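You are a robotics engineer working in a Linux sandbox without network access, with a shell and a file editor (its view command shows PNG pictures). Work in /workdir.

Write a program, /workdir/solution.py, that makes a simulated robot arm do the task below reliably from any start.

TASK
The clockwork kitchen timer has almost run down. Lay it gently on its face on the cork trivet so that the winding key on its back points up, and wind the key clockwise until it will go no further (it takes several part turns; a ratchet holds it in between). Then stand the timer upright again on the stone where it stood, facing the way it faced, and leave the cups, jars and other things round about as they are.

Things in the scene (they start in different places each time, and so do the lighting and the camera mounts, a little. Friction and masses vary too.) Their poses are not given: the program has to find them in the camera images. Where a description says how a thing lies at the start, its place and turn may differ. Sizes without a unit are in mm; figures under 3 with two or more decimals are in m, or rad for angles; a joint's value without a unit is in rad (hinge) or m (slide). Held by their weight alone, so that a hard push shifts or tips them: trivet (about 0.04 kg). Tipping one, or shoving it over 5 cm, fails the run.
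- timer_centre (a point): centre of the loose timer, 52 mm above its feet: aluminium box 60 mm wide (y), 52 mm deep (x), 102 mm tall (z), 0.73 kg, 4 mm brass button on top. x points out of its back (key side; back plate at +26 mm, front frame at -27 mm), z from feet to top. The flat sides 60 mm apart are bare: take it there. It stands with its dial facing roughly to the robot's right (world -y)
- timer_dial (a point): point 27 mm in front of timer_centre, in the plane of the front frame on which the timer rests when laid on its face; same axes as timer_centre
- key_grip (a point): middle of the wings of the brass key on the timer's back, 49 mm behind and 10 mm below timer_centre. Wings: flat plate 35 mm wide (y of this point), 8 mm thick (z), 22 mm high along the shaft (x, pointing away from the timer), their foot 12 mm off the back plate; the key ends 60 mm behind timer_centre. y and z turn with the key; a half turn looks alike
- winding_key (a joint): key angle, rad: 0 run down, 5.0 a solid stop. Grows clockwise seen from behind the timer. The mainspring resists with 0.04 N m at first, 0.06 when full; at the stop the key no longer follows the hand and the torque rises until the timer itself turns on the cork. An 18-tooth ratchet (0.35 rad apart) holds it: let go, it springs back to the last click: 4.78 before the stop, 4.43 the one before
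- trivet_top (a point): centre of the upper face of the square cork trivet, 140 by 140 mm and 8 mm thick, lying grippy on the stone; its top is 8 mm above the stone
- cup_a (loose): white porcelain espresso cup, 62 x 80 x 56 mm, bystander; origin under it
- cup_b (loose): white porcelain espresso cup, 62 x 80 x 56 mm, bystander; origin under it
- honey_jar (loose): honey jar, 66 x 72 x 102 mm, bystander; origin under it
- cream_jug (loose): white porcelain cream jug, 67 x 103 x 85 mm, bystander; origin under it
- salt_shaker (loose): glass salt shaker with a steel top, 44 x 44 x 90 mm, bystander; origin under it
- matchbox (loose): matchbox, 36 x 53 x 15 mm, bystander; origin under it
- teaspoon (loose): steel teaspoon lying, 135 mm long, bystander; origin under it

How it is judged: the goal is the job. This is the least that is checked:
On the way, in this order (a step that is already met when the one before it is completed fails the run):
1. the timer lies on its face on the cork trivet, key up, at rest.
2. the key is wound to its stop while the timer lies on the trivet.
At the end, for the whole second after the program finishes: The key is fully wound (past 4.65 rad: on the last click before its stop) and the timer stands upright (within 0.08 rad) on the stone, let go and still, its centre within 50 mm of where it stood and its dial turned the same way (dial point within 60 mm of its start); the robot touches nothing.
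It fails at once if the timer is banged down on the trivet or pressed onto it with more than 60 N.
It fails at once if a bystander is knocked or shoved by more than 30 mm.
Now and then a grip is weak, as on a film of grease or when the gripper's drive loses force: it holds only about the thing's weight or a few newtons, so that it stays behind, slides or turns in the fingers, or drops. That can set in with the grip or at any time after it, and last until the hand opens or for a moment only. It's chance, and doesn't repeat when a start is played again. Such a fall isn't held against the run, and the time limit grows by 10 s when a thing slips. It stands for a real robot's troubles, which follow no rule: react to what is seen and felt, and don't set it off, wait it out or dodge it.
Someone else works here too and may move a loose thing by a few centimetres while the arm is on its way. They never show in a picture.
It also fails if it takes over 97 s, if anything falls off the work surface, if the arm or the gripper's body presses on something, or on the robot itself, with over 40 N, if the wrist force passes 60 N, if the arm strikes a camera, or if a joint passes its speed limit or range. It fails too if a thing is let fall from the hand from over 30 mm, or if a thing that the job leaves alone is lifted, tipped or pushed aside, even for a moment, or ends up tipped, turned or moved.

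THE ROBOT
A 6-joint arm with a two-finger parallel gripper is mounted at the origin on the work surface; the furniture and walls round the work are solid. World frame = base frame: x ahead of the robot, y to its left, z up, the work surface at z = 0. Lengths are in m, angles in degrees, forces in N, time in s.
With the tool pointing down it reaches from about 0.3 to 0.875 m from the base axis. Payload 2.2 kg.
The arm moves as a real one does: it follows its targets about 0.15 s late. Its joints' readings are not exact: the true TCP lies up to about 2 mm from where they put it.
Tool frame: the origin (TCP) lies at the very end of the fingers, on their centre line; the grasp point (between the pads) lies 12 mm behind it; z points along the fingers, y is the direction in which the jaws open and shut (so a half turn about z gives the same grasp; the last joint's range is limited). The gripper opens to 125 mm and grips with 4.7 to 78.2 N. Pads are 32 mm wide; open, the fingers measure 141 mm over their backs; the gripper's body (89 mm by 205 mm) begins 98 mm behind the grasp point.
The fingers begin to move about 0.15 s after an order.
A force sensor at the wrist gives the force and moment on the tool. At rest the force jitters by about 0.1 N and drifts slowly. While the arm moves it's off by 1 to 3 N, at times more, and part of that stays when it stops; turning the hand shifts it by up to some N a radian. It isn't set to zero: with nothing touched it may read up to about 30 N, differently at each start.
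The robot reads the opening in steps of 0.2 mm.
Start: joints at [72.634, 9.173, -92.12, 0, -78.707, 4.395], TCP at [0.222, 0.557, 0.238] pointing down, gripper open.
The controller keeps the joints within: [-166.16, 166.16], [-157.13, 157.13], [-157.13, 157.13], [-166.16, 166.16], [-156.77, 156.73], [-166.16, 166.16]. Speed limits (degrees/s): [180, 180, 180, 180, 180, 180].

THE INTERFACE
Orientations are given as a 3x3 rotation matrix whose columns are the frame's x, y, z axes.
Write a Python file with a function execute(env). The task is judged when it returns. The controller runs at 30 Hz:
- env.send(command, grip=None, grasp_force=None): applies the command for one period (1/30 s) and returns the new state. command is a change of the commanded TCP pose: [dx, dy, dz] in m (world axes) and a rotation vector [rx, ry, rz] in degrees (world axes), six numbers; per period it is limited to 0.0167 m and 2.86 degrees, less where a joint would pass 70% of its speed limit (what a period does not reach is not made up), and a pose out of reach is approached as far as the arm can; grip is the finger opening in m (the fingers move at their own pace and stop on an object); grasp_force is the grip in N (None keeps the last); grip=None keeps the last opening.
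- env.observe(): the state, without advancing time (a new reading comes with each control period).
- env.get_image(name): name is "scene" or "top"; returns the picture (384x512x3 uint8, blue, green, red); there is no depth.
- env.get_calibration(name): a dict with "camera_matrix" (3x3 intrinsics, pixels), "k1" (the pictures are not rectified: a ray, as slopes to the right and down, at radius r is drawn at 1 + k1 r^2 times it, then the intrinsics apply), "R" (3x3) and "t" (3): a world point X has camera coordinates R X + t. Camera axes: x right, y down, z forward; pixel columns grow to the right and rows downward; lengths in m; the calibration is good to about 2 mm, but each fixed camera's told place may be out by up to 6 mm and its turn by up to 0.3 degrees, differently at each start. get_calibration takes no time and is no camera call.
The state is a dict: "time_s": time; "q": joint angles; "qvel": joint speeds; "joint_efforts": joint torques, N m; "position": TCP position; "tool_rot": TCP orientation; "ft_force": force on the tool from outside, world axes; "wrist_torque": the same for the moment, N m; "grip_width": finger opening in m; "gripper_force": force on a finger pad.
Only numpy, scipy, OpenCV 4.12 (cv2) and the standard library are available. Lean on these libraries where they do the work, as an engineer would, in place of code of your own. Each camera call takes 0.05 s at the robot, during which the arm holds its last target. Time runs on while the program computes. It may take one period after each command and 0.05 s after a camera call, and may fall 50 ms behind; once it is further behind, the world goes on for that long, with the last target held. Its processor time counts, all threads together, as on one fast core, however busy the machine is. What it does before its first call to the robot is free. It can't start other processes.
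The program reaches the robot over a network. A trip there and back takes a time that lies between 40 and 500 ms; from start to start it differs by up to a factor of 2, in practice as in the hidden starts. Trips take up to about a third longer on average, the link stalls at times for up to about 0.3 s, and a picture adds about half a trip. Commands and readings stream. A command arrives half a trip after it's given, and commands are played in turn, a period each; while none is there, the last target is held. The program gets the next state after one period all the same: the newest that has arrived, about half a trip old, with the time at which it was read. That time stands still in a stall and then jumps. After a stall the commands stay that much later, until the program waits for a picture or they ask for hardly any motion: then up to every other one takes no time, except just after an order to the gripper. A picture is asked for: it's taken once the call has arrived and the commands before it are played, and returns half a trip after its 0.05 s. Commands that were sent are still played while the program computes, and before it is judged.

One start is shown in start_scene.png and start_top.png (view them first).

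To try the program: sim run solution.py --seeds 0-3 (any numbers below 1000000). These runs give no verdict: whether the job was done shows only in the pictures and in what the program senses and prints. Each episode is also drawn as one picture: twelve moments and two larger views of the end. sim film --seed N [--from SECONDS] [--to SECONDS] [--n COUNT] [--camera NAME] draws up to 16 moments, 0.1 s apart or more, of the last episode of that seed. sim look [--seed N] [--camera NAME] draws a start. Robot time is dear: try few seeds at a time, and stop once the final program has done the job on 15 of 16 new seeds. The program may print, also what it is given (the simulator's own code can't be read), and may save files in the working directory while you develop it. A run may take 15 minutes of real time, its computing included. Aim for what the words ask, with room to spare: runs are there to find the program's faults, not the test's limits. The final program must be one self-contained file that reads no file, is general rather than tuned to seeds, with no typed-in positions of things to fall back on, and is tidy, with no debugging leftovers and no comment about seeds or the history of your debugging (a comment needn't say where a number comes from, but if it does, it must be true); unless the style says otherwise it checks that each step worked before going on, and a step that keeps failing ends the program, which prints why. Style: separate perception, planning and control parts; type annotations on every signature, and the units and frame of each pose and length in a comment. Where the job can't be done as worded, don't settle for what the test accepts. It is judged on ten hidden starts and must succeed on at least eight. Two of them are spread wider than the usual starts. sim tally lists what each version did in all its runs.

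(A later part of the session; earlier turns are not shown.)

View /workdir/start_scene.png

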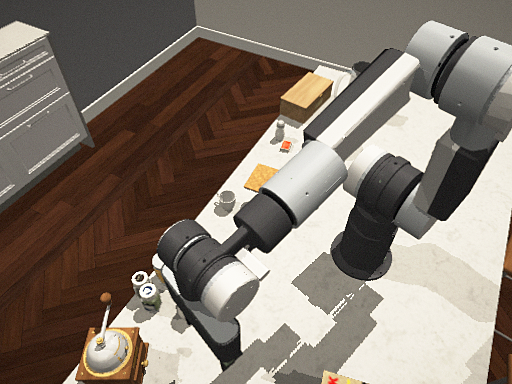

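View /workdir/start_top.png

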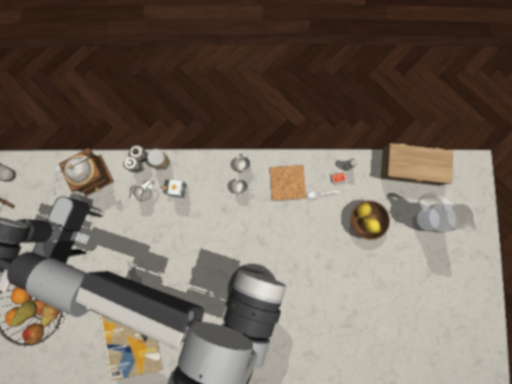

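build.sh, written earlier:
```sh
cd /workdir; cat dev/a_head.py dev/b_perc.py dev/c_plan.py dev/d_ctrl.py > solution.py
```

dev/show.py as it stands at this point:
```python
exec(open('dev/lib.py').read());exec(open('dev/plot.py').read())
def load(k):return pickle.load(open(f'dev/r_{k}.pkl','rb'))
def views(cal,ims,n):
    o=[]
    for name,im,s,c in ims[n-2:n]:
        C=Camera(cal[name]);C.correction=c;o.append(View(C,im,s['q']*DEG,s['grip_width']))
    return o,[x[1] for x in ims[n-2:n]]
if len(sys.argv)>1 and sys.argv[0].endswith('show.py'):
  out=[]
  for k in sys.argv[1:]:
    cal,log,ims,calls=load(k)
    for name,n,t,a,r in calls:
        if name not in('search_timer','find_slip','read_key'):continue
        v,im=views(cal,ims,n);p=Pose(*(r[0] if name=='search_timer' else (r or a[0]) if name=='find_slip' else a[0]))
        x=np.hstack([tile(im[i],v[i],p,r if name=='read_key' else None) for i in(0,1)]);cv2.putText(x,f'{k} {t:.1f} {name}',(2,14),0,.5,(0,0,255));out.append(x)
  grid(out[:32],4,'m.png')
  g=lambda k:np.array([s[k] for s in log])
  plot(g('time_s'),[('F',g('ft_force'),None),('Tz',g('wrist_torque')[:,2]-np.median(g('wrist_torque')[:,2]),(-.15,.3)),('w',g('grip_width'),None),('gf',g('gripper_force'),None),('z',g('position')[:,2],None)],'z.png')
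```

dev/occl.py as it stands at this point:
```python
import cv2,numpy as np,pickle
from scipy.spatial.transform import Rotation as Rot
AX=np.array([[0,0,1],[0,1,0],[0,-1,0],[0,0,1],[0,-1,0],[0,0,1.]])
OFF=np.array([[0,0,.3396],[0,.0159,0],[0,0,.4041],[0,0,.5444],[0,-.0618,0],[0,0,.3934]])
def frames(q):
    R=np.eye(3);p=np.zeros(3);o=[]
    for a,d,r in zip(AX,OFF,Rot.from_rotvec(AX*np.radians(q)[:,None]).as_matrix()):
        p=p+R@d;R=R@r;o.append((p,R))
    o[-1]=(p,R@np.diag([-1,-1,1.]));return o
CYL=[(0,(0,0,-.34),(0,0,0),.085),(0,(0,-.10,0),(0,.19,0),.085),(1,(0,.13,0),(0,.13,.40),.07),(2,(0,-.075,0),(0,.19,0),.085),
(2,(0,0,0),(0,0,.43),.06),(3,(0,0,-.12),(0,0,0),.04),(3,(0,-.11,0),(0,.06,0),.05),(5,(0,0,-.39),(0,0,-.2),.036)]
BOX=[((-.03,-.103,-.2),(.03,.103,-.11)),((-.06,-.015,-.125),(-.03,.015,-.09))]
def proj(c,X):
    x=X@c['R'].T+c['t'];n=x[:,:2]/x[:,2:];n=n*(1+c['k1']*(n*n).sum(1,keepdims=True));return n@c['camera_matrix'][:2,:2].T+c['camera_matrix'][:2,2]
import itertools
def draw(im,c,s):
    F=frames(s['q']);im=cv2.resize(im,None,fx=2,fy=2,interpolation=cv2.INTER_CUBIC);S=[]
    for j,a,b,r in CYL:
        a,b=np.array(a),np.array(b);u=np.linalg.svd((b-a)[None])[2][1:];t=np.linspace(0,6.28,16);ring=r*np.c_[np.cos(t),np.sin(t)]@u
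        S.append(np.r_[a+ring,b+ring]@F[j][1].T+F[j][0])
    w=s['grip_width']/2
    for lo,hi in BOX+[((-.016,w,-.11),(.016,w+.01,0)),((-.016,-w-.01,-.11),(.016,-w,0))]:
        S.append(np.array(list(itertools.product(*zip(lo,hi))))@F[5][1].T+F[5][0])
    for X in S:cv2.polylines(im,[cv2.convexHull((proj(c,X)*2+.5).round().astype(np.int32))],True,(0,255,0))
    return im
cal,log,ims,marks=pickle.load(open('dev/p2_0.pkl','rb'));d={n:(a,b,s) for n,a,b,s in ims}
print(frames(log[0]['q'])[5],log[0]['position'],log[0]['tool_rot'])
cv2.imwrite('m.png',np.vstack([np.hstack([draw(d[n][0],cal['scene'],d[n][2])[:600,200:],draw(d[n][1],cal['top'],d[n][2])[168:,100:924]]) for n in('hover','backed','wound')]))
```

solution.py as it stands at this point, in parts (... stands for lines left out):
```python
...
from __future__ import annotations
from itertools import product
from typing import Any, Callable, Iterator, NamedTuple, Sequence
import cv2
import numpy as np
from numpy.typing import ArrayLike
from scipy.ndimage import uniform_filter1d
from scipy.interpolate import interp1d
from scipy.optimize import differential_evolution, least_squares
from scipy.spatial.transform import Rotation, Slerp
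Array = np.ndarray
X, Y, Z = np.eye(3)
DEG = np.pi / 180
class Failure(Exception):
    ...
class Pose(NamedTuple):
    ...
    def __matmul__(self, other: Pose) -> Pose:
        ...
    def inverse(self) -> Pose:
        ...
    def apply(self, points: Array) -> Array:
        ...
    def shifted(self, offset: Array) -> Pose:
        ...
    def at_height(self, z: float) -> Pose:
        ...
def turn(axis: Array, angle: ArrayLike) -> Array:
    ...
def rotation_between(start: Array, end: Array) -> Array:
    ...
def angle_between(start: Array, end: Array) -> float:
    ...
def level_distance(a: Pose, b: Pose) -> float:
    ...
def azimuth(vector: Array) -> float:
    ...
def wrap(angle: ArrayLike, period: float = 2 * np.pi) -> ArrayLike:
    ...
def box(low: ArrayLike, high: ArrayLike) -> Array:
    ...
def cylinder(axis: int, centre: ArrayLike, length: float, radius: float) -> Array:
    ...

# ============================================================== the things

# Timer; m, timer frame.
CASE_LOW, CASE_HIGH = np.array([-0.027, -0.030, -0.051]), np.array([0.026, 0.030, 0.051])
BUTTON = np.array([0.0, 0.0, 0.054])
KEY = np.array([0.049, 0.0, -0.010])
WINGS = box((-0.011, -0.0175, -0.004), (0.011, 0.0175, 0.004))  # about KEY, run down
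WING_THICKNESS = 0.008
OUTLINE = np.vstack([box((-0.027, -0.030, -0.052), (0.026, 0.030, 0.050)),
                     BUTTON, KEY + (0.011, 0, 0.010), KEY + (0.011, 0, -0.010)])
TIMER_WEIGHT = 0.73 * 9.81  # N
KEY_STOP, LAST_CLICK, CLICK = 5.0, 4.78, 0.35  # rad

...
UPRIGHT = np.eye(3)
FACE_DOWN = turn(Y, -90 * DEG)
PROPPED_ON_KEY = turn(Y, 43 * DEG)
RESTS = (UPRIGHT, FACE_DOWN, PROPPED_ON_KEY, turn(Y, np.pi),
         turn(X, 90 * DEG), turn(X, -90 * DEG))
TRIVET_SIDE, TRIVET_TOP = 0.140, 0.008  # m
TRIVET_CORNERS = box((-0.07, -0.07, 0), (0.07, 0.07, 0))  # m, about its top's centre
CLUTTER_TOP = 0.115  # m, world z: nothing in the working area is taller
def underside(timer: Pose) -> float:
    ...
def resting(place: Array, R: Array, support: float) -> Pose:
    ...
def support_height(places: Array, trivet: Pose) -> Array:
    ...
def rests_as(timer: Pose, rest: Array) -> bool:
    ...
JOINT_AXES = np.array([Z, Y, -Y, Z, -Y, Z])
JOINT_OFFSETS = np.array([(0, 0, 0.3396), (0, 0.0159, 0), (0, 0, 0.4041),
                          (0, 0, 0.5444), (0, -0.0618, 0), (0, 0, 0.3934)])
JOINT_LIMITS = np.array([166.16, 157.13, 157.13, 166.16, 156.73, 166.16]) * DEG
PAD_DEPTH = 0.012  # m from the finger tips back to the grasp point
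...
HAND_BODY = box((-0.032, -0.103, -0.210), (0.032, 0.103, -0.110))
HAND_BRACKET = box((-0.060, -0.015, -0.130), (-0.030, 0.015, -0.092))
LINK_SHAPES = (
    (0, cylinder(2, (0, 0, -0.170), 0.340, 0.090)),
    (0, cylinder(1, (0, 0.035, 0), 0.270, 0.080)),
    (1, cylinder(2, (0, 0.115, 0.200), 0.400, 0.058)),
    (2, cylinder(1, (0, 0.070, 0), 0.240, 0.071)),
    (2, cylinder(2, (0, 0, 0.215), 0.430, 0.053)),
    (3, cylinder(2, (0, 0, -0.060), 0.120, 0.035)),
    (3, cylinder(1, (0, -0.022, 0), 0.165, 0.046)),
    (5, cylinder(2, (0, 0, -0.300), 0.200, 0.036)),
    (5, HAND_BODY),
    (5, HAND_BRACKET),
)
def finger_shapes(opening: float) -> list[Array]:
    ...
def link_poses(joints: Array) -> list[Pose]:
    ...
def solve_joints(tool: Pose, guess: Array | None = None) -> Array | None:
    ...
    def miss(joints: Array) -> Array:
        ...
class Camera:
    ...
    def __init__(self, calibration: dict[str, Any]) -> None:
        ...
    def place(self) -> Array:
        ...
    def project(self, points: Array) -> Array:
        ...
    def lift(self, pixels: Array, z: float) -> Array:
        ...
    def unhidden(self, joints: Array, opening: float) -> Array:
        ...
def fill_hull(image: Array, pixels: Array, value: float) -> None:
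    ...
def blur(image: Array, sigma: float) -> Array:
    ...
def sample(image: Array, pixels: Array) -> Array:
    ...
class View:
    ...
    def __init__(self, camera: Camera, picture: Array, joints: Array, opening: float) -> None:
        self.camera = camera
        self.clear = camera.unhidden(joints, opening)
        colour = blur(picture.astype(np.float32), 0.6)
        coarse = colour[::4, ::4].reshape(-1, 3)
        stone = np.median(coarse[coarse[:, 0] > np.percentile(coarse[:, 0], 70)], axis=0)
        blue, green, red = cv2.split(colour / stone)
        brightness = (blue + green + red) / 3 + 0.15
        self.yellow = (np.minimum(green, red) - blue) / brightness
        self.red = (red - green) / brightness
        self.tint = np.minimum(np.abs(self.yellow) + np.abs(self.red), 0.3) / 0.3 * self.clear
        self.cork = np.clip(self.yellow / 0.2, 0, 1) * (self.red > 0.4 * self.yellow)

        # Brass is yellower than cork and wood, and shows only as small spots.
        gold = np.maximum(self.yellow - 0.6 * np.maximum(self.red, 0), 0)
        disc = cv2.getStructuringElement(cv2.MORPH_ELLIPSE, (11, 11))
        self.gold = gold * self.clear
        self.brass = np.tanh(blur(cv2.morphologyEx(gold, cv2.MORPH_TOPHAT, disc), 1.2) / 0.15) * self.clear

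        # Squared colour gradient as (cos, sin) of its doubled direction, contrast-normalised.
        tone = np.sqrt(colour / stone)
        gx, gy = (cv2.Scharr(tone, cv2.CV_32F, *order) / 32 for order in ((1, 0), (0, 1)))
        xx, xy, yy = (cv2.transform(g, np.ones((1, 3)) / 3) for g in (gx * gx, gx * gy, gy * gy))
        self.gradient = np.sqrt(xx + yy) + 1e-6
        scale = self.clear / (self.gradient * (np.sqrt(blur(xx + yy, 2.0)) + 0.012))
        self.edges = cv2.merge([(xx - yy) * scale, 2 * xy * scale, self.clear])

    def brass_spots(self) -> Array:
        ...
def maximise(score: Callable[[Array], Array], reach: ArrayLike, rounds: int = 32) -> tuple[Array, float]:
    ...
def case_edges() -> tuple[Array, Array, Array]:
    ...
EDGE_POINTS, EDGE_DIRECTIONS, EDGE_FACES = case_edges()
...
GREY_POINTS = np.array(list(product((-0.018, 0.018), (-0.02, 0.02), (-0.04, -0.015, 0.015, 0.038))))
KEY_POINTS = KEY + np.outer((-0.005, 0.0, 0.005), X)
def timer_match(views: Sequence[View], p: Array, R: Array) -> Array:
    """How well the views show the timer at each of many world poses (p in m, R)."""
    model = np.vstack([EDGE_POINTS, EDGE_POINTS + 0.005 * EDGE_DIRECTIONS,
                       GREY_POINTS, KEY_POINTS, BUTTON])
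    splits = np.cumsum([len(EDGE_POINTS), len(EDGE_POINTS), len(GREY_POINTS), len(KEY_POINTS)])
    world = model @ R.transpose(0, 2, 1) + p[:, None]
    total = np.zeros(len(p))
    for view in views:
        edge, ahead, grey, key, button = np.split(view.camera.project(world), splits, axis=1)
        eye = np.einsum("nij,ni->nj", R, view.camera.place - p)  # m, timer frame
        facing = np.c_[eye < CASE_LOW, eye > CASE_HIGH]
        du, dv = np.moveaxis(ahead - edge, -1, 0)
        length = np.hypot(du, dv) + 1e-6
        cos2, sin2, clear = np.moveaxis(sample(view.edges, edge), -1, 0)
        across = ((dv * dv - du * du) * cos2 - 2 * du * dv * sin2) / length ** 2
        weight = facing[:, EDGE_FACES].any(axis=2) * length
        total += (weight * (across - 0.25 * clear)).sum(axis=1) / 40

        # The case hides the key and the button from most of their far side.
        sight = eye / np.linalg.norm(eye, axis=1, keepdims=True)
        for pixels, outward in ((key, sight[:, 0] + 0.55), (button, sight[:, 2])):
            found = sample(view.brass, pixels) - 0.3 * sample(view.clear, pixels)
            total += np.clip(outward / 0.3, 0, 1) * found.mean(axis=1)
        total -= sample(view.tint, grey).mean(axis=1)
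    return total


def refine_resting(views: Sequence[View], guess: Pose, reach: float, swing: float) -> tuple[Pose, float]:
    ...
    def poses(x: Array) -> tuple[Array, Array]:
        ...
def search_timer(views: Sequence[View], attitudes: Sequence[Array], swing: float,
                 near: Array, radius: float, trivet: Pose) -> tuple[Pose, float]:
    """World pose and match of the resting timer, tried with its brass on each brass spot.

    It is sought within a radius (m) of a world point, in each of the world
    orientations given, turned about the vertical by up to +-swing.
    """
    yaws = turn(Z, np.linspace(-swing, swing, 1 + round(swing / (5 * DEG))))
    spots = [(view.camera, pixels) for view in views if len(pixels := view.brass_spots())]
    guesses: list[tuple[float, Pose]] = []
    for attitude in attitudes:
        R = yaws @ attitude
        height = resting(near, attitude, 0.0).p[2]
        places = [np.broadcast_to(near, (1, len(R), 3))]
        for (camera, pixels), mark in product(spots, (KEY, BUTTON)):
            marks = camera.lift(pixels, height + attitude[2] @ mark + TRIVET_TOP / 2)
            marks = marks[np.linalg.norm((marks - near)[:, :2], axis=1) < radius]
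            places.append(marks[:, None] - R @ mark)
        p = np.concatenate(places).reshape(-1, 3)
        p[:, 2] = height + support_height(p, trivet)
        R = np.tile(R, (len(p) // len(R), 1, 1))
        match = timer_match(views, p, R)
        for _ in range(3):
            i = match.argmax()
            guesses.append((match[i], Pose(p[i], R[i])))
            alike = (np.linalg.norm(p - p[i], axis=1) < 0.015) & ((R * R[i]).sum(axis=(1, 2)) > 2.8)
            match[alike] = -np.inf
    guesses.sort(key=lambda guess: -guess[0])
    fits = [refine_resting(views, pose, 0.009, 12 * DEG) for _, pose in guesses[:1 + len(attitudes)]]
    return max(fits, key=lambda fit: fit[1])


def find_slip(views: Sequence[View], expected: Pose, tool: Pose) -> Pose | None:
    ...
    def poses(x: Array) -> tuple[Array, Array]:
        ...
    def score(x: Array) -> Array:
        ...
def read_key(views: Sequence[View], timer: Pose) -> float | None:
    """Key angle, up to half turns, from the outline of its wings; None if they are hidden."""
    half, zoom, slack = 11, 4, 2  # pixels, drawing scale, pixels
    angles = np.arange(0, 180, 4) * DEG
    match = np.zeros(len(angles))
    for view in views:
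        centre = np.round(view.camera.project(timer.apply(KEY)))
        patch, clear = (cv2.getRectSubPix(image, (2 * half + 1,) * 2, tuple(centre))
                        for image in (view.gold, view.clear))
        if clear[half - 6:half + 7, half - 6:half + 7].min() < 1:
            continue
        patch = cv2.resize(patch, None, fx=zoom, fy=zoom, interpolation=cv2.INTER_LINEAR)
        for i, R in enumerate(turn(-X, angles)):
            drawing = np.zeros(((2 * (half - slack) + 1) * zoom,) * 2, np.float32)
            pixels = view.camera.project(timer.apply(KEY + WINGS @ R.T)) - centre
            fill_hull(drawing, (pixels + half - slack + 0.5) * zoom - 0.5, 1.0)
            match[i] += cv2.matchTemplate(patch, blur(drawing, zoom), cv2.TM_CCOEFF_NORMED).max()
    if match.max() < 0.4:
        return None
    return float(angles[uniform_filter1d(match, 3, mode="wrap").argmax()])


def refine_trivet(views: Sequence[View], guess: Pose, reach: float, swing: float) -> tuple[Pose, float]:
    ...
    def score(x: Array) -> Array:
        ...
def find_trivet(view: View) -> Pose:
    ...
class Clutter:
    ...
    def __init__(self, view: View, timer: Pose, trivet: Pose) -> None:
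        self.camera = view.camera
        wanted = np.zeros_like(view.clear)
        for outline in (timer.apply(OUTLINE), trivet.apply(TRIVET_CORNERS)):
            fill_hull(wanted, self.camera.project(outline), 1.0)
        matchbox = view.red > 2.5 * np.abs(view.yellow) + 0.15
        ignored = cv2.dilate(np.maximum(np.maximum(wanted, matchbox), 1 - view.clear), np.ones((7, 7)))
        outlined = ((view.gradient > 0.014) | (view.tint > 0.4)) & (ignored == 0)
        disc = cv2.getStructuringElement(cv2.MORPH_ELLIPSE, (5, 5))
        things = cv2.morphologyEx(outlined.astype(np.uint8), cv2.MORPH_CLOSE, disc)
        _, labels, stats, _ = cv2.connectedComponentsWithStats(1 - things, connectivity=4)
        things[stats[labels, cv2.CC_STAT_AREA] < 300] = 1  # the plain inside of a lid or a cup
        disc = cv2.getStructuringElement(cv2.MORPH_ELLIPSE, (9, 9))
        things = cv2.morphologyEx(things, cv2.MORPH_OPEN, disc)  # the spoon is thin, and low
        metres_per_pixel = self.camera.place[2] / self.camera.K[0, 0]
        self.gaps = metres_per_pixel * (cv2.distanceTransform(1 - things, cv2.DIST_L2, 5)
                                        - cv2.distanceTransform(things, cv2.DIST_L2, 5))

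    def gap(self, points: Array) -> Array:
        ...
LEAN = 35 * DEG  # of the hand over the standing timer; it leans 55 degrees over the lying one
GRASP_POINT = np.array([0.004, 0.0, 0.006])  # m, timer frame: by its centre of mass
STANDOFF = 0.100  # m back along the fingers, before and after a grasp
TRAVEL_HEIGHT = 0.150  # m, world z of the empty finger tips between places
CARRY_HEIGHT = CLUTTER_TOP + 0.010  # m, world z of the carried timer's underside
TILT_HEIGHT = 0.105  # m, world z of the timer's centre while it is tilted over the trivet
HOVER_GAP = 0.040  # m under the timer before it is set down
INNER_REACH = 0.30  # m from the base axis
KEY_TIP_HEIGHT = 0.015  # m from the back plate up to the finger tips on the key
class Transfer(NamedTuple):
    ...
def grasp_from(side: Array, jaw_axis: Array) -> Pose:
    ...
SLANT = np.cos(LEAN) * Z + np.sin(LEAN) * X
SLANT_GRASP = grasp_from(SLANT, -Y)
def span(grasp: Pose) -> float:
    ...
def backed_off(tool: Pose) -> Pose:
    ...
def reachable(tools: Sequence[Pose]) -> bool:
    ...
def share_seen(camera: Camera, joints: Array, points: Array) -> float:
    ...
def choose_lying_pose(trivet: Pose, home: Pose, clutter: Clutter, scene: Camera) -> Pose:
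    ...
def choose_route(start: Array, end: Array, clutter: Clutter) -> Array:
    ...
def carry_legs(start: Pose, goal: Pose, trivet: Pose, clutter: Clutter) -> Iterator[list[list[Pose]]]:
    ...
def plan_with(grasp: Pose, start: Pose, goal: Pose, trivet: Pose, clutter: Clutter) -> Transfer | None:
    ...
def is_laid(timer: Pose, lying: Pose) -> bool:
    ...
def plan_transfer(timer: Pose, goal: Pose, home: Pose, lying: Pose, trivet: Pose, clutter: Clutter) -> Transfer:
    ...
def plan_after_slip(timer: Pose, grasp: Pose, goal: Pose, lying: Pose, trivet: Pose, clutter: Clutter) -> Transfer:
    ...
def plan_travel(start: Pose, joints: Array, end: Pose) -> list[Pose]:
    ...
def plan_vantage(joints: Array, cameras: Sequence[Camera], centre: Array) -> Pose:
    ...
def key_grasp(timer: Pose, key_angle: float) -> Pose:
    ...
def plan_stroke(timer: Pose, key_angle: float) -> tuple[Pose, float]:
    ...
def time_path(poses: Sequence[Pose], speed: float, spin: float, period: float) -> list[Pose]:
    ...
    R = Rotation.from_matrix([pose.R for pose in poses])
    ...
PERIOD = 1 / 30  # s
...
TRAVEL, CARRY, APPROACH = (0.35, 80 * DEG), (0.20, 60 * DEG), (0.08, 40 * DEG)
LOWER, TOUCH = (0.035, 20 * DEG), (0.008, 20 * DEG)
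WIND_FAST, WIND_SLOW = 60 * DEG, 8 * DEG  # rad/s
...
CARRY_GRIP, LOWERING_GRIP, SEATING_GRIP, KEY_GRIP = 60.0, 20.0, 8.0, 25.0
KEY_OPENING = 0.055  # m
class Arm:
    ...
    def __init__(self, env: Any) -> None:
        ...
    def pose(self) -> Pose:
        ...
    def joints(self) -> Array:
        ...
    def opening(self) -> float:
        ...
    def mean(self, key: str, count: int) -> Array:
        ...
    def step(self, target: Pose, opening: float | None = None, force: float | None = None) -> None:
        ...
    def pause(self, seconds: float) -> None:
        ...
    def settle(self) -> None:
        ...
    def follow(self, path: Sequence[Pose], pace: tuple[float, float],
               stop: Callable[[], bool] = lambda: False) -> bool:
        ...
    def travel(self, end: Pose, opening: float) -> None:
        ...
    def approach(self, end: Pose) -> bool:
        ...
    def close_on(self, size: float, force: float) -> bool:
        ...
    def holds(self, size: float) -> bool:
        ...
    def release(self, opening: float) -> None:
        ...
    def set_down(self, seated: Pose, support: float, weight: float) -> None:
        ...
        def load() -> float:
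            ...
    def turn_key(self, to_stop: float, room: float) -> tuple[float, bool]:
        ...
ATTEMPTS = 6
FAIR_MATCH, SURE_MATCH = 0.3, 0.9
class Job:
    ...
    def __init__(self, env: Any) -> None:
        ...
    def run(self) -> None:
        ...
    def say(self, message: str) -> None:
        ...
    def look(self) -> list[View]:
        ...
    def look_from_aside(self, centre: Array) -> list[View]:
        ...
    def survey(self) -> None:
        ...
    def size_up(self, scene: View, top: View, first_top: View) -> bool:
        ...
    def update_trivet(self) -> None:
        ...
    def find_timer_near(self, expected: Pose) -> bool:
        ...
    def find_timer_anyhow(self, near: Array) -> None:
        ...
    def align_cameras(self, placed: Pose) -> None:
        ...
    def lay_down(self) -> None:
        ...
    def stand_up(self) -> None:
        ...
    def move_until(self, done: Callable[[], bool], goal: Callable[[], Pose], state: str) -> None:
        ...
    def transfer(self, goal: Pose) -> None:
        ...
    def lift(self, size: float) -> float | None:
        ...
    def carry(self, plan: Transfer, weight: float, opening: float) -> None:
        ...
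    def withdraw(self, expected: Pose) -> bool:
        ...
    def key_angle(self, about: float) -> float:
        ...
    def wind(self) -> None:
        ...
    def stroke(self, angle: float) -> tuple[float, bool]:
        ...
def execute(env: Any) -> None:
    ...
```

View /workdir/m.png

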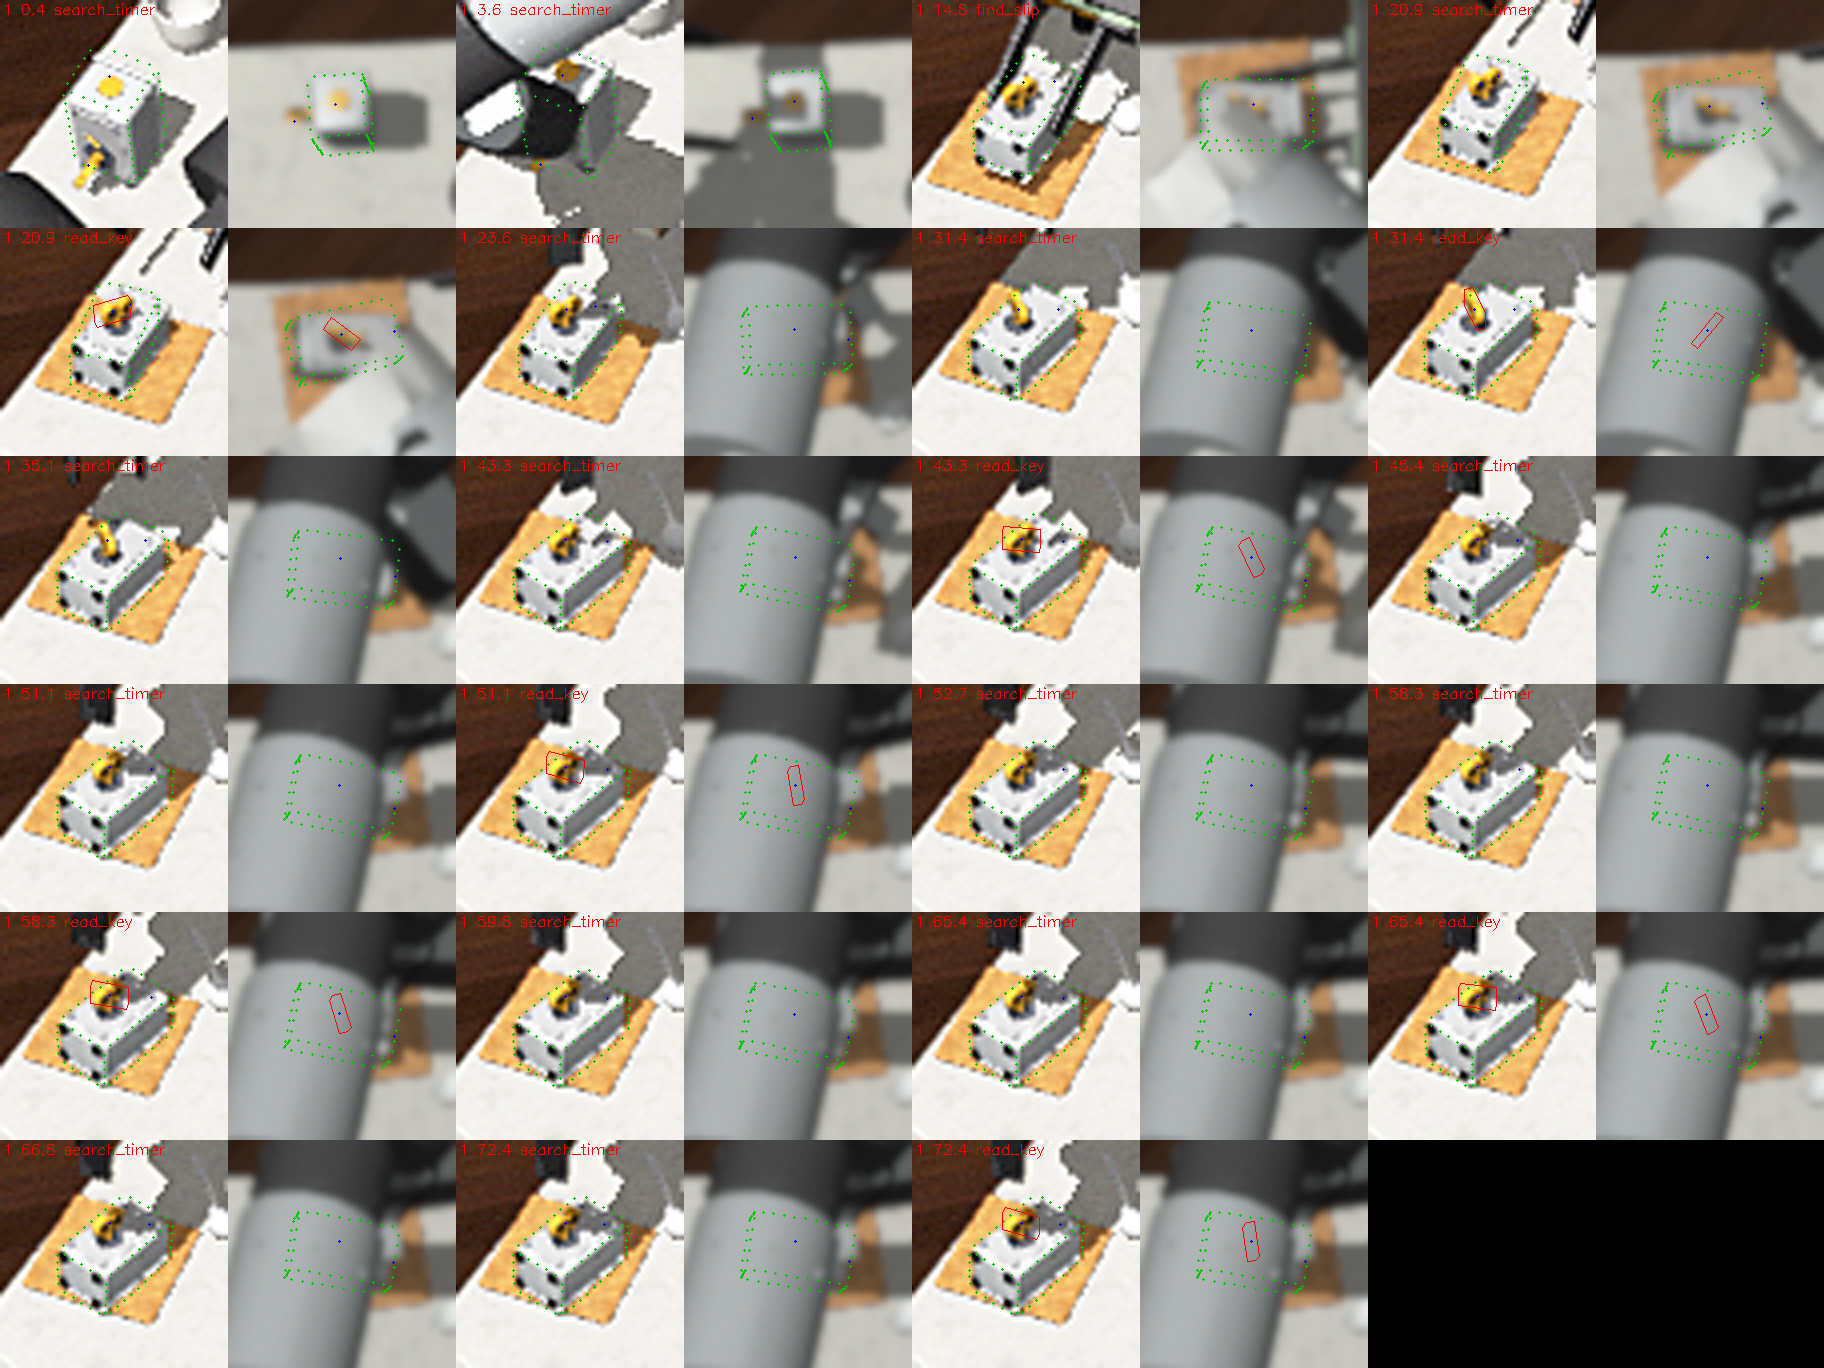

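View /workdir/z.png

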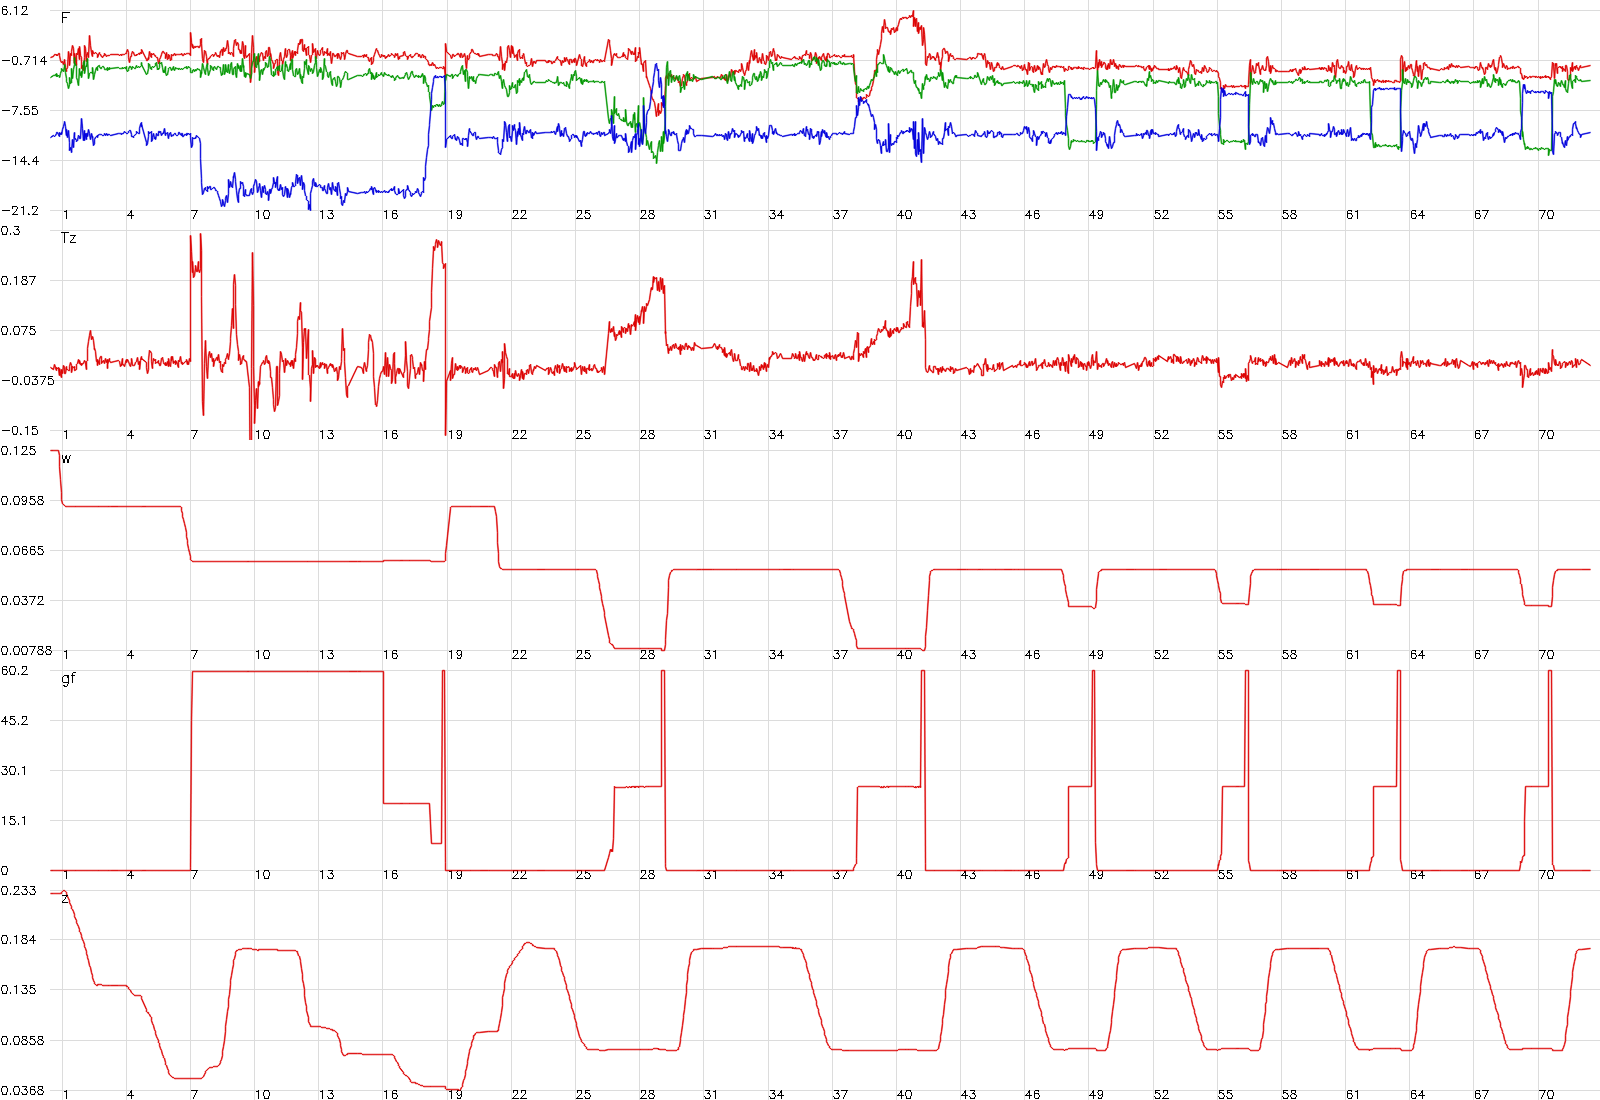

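```bash
cd /workdir; cat > dev/t5.py <<'E'
exec(open('dev/show.py').read())
L=[]
for k,ts in((0,(21.3,23.9,34.4)),(1,(20.9,31.4,43.3))):
    cal,log,ims,calls=load(k)
    for name,n,t,a,r in calls:
        if name=='search_timer' and any(abs(t-x)<.1 for x in ts):
            v,im=views(cal,ims,n);L.append((v[0],im[0],Pose(*r[0])))
            if abs(t-ts[0])<.1:L.append((v[1],im[1],Pose(*r[0])))
cal,log,ims,marks=pickle.load(open('dev/p2_0.pkl','rb'));C=Camera(cal['scene']);C.correction=np.array([.0137,-.0058,0])
for name,a,b,s in ims:
    if name in('backed','keyfree'):L.append((View(C,a,s['q']*DEG,s['grip_width']),a,resting([.458,-.22],turn(Z,np.pi/2)@FACE_DOWN,.008)))
out=[]
for v,im,p in L:
    c=v.camera.project(p.apply(KEY)).round().astype(int);cr=lambda x:cv2.resize(x[c[1]-15:c[1]+30,c[0]-22:c[0]+23],None,fx=5,fy=5,interpolation=0)
    f=blur(im.astype(np.float32),.5);b,g,r=cv2.split(f);sat=(g-b)/(g+b+20)
    cm=lambda x:cv2.applyColorMap(np.clip(x*255,0,255).astype(np.uint8),cv2.COLORMAP_TURBO)
    out+=[cr(im),cr(cm(v.gold*1.5)),cr(cm(sat*1.5)),cr(cm(v.brass))]
grid(out,8,'m.png')
E
python3 dev/t5.py
```

View /workdir/m.png

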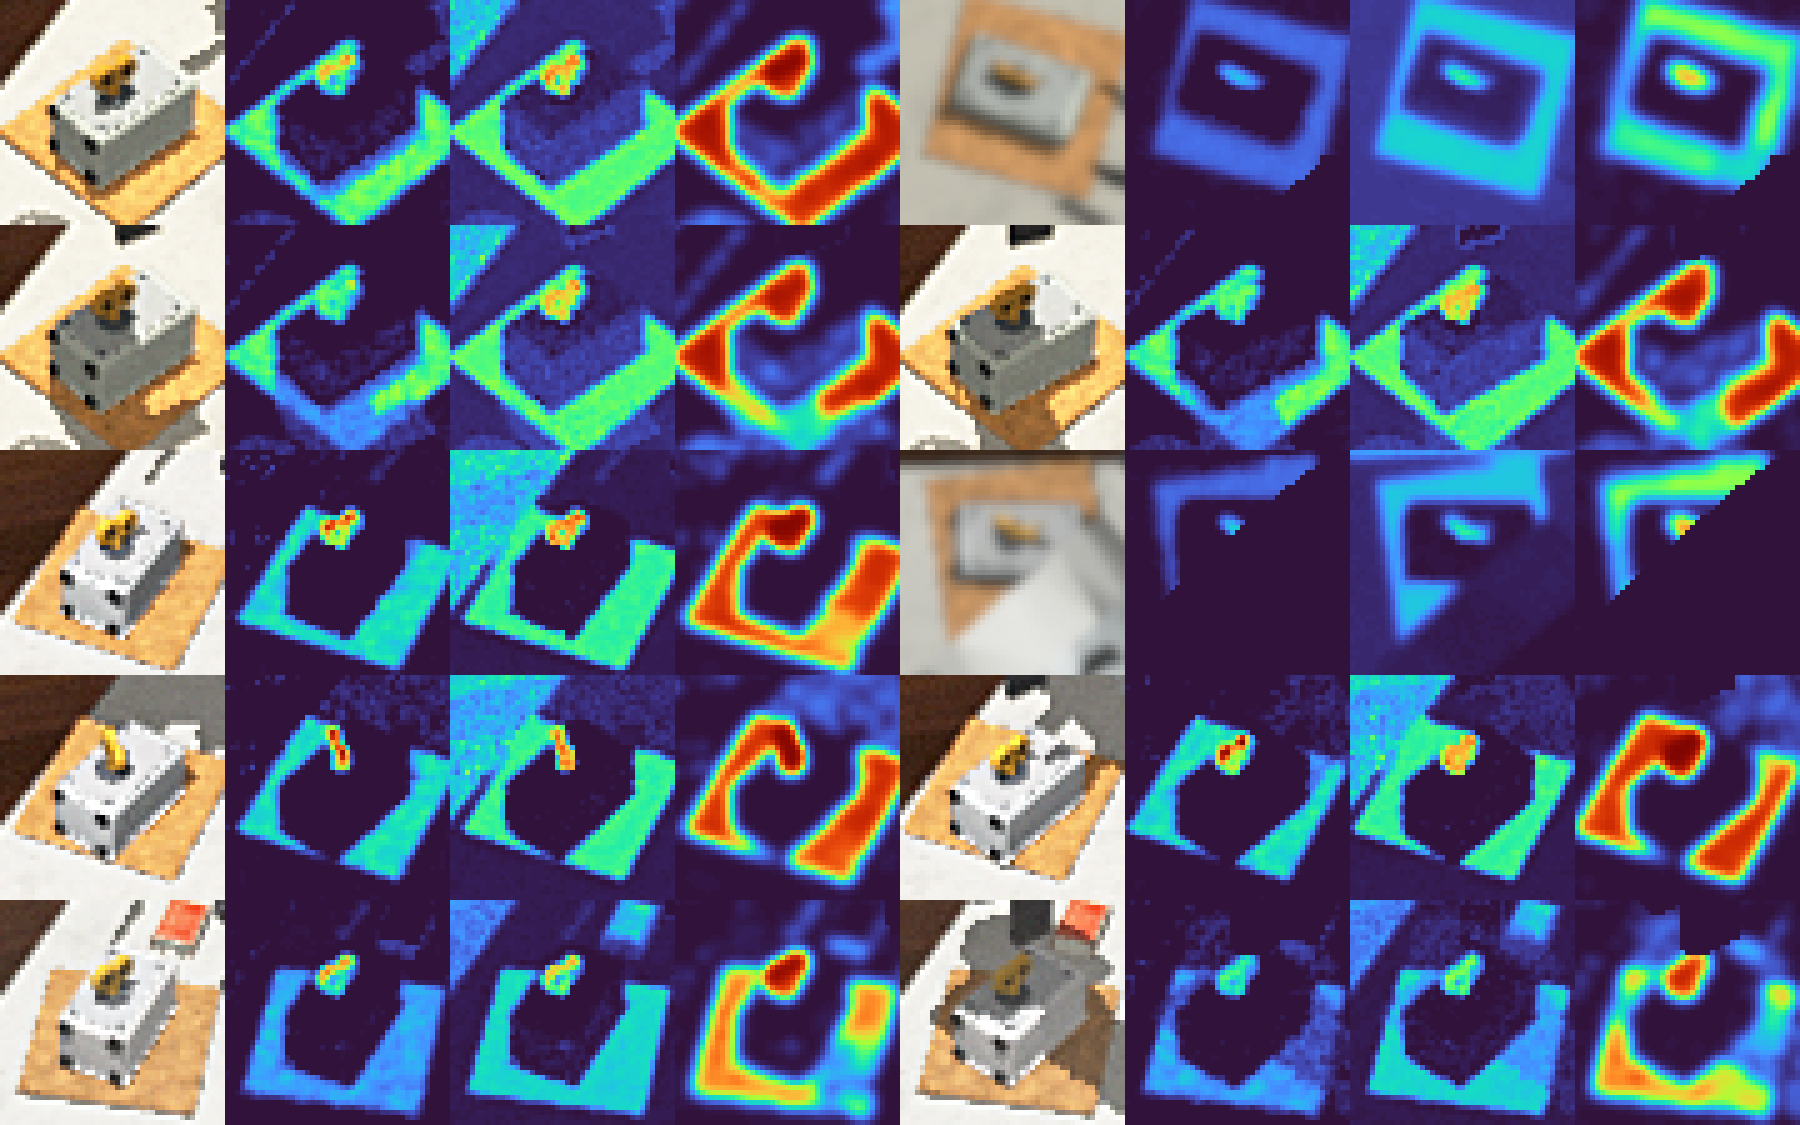

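```bash
cd /workdir; python3 - <<'E'
exec(open('dev/ed.py').read())
between(B,"        blue, green, red = cv2.split","        # Squared colour",'''        # Colour ratios, which shadows leave unchanged; both are zero on anything grey.
        blue, green, red = cv2.split(colour / stone)
        self.yellow = (green - blue) / (green + blue + 0.1)
        self.red = (red - green) / (red + green + 0.1)
        self.tint = np.clip((np.abs(self.yellow) + np.abs(self.red) - 0.03) / 0.2, 0, 1)
        self.cork = self.tint * (self.red > 0.3 * self.yellow) * (self.yellow > 0.25 * self.red)

        # Brass is what is yellower than the cork, wood or honey that it adjoins.
        disc = cv2.getStructuringElement(cv2.MORPH_ELLIPSE, (9, 9))
        broad = cv2.morphologyEx(self.yellow, cv2.MORPH_OPEN, disc)
        for _ in range(40):
            broad = np.minimum(cv2.dilate(broad, None), self.yellow)
        self.gold = np.maximum(self.yellow - np.maximum(broad, 0) - 0.02, 0)
        self.brass = np.tanh(blur(self.gold, 1.2) / 0.08) * self.clear

''')
edit(B,'''        total += (weight * (across - 0.25 * clear)).sum(axis=1) / 40
''','''        total += (weight * (across - 0.25 * clear)).sum(axis=1) / 40

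        # Along its outline the grey case stands out from whatever is coloured behind it.
        normal = np.stack([dv, -du], axis=-1) / length[..., None]
        normal *= np.sign((normal * (edge - grey.mean(axis=1, keepdims=True))).sum(axis=-1, keepdims=True))
        contrast = sample(view.tint, edge + 1.2 * normal) - sample(view.tint, edge - 1.2 * normal)
        outline = facing[:, EDGE_FACES].sum(axis=2) == 1
        total += (outline * length * clear * contrast).sum(axis=1) / 40
''',"total -= sample(view.tint, grey).mean(axis=1)","total -= 1.5 * (sample(view.tint, grey) * sample(view.clear, grey)).mean(axis=1)",
'''        if clear[half - 6:half + 7, half - 6:half + 7].min() < 1:''','''        if clear[half - 5:half + 6, half - 5:half + 6].min() < 1:''',
'''            pixels = view.camera.project(timer.apply(KEY + WINGS @ R.T)) - centre
            fill_hull(drawing, (pixels + half - slack + 0.5) * zoom - 0.5, 1.0)
''','''            for part in (WINGS @ R.T, SHAFT):
                pixels = view.camera.project(timer.apply(KEY + part)) - centre
                fill_hull(drawing, (pixels + half - slack + 0.5) * zoom - 0.5, 1.0)
''',"matchbox = view.red > 2.5 * np.abs(view.yellow) + 0.15","matchbox = view.red > 2.0 * np.abs(view.yellow) + 0.12",
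'''    fits = [refine_resting(views, pose, 0.009, 12 * DEG) for _, pose in guesses[:1 + len(attitudes)]]''','''    fits = [refine_resting(views, pose, 0.012, 15 * DEG) for _, pose in guesses[:2 + len(attitudes) // 2]]''')
edit(A,"WINGS = box((-0.011, -0.0175, -0.004), (0.011, 0.0175, 0.004))  # about KEY, run down",
'''WINGS = np.vstack([box((-0.003, -0.0175, -0.003), (0.006, 0.0175, 0.003)),  # about KEY, run down
                   box((-0.011, -0.006, -0.003), (0.011, 0.006, 0.003)),
                   box((0.010, -0.012, -0.003), (0.011, 0.012, 0.003))])
SHAFT = cylinder(0, (-0.015, 0, 0), 0.010, 0.004)  # about KEY''')
E
sh dev/build.sh; cat > dev/t6.py <<'E'
exec(open('dev/show.py').read())
out=[]
for k in sys.argv[1:]:
    cal,log,ims,calls=load(k)
    for name,n,t,a,r in calls:
        if name!='search_timer' or (k=='1' and t>52):continue
        v,im=views(cal,ims,n);t0=time.process_time();p,m=search_timer(v,a[0],a[1],a[2],a[3],Pose(*a[4]));dt=time.process_time()-t0
        ly=rests_as(p,FACE_DOWN);ks=[read_key([x],p) for x in v] if ly else None
        each=[refine_resting([x],p,.012,.2) for x in v]
        print(k,round(t,1),(p.p*1000).round(1),round(azimuth(p.R[:,1])/DEG,1),round(m,2),'old',round(azimuth(r[0][1][:,1])/DEG,1),ks and [x and round(x,2) for x in ks],[(((e.p-p.p)[:2]*1000).round(1).tolist(),round(azimuth(e.R[:,1])/DEG),round(mm,2)) for e,mm in each],round(dt,2))
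        out+=[tile(im[i],v[i],p,ks[i] if ks else None) for i in(0,1)]
grid(out[:64],8,'m.png')
E
python3 dev/t6.py 0 1
```

View /workdir/m.png

```text
0 0.4 [386.9 302.8  52. ] -152.4 1.26 old -152.4 None [([-8.3, -3.9], -154, 0.0), ([-0.0, 0.0], -152, 1.26)] 0.09
0 3.2 [388.  301.5  52. ] -154.5 3.35 old -153.9 None [([-1.0, -2.2], -151, 2.09), ([1.6, 2.5], -154, 1.53)] 0.08
0 5.8 [385.1 300.7  52. ] -155.4 1.9 old -155.4 None [([-1.3, 2.1], -149, 0.93), ([4.3, 2.2], -152, 1.26)] 0.07
0 21.3 [451.4 -83.1  35. ] 159.9 3.38 old 159.5 [1.54, 1.68] [([-0.2, -0.1], 160, 1.42), ([0.3, 0.7], 159, 1.99)] 0.06
0 23.9 [454.6 -91.   35. ] 163.7 1.35 old 161.2 [1.61, None] [([0.1, -1.0], 164, 1.22), ([-3.7, 2.3], 157, 0.2)] 0.08
0 34.4 [454.  -89.5  35. ] 156.2 1.61 old 155.0 [1.54, None] [([-0.3, -0.3], 156, 1.3), ([-1.3, 2.5], 154, 0.33)] 0.06
0 38.6 [453.9 -89.2  35. ] 154.8 3.38 old 154.2 [1.54, 1.61] [([-0.7, 0.1], 155, 1.45), ([0.8, 0.0], 155, 1.95)] 0.06
0 56.9 [387.6 288.7  52. ] -156.8 2.03 old -156.9 None [([-0.2, 0.0], -157, 0.78), ([1.6, 1.0], -155, 1.31)] 0.08
1 0.4 [482.6 143.5  52. ] 179.7 2.32 old -176.8 None [([-1.8, 0.3], 178, 1.83), ([9.3, -1.7], -175, 1.38)] 0.12
1 3.6 [486.  148.5  52. ] -176.9 1.3 old -177.6 None [([1.0, -5.9], -173, 0.16), ([-0.7, -0.0], -178, 1.26)] 0.08
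1 20.9 [ 490.3 -229.5   35. ] 179.4 1.85 old -169.1 [1.95, None] [([-0.1, -0.8], 179, 1.34), ([3.7, 4.7], 178, 0.95)] 0.07
1 23.6 [ 491.5 -230.5   35. ] -178.7 1.23 old 179.6 [1.95, None] [([-0.0, -0.0], -179, 1.23), ([-8.3, -3.9], -180, 0.0)] 0.08
1 31.4 [ 484.8 -216.5   35. ] 170.5 1.46 old 169.8 [0.56, None] [([0.2, 0.4], 171, 1.46), ([-8.3, -3.9], 169, 0.0)] 0.07
1 35.1 [ 484.9 -216.8   35. ] 171.4 1.48 old 171.4 [0.63, None] [([-0.1, 0.2], 171, 1.48), ([-8.3, -3.9], 170, 0.0)] 0.08
1 43.3 [ 476.9 -214.8   35. ] 166.4 1.42 old 166.3 [1.54, None] [([0.0, 0.0], 166, 1.42), ([-8.3, -3.9], 165, 0.0)] 0.09
1 45.4 [ 477.9 -215.1   35. ] 167.8 1.32 old 168.5 [1.54, None] [([0.0, 0.0], 168, 1.32), ([-8.3, -3.9], 167, 0.0)] 0.07
1 51.1 [ 477.9 -215.4   35. ] 167.7 1.32 old 166.5 [1.54, None] [([0.0, 0.0], 168, 1.32), ([-8.3, -3.9], 167, 0.0)] 0.08
```

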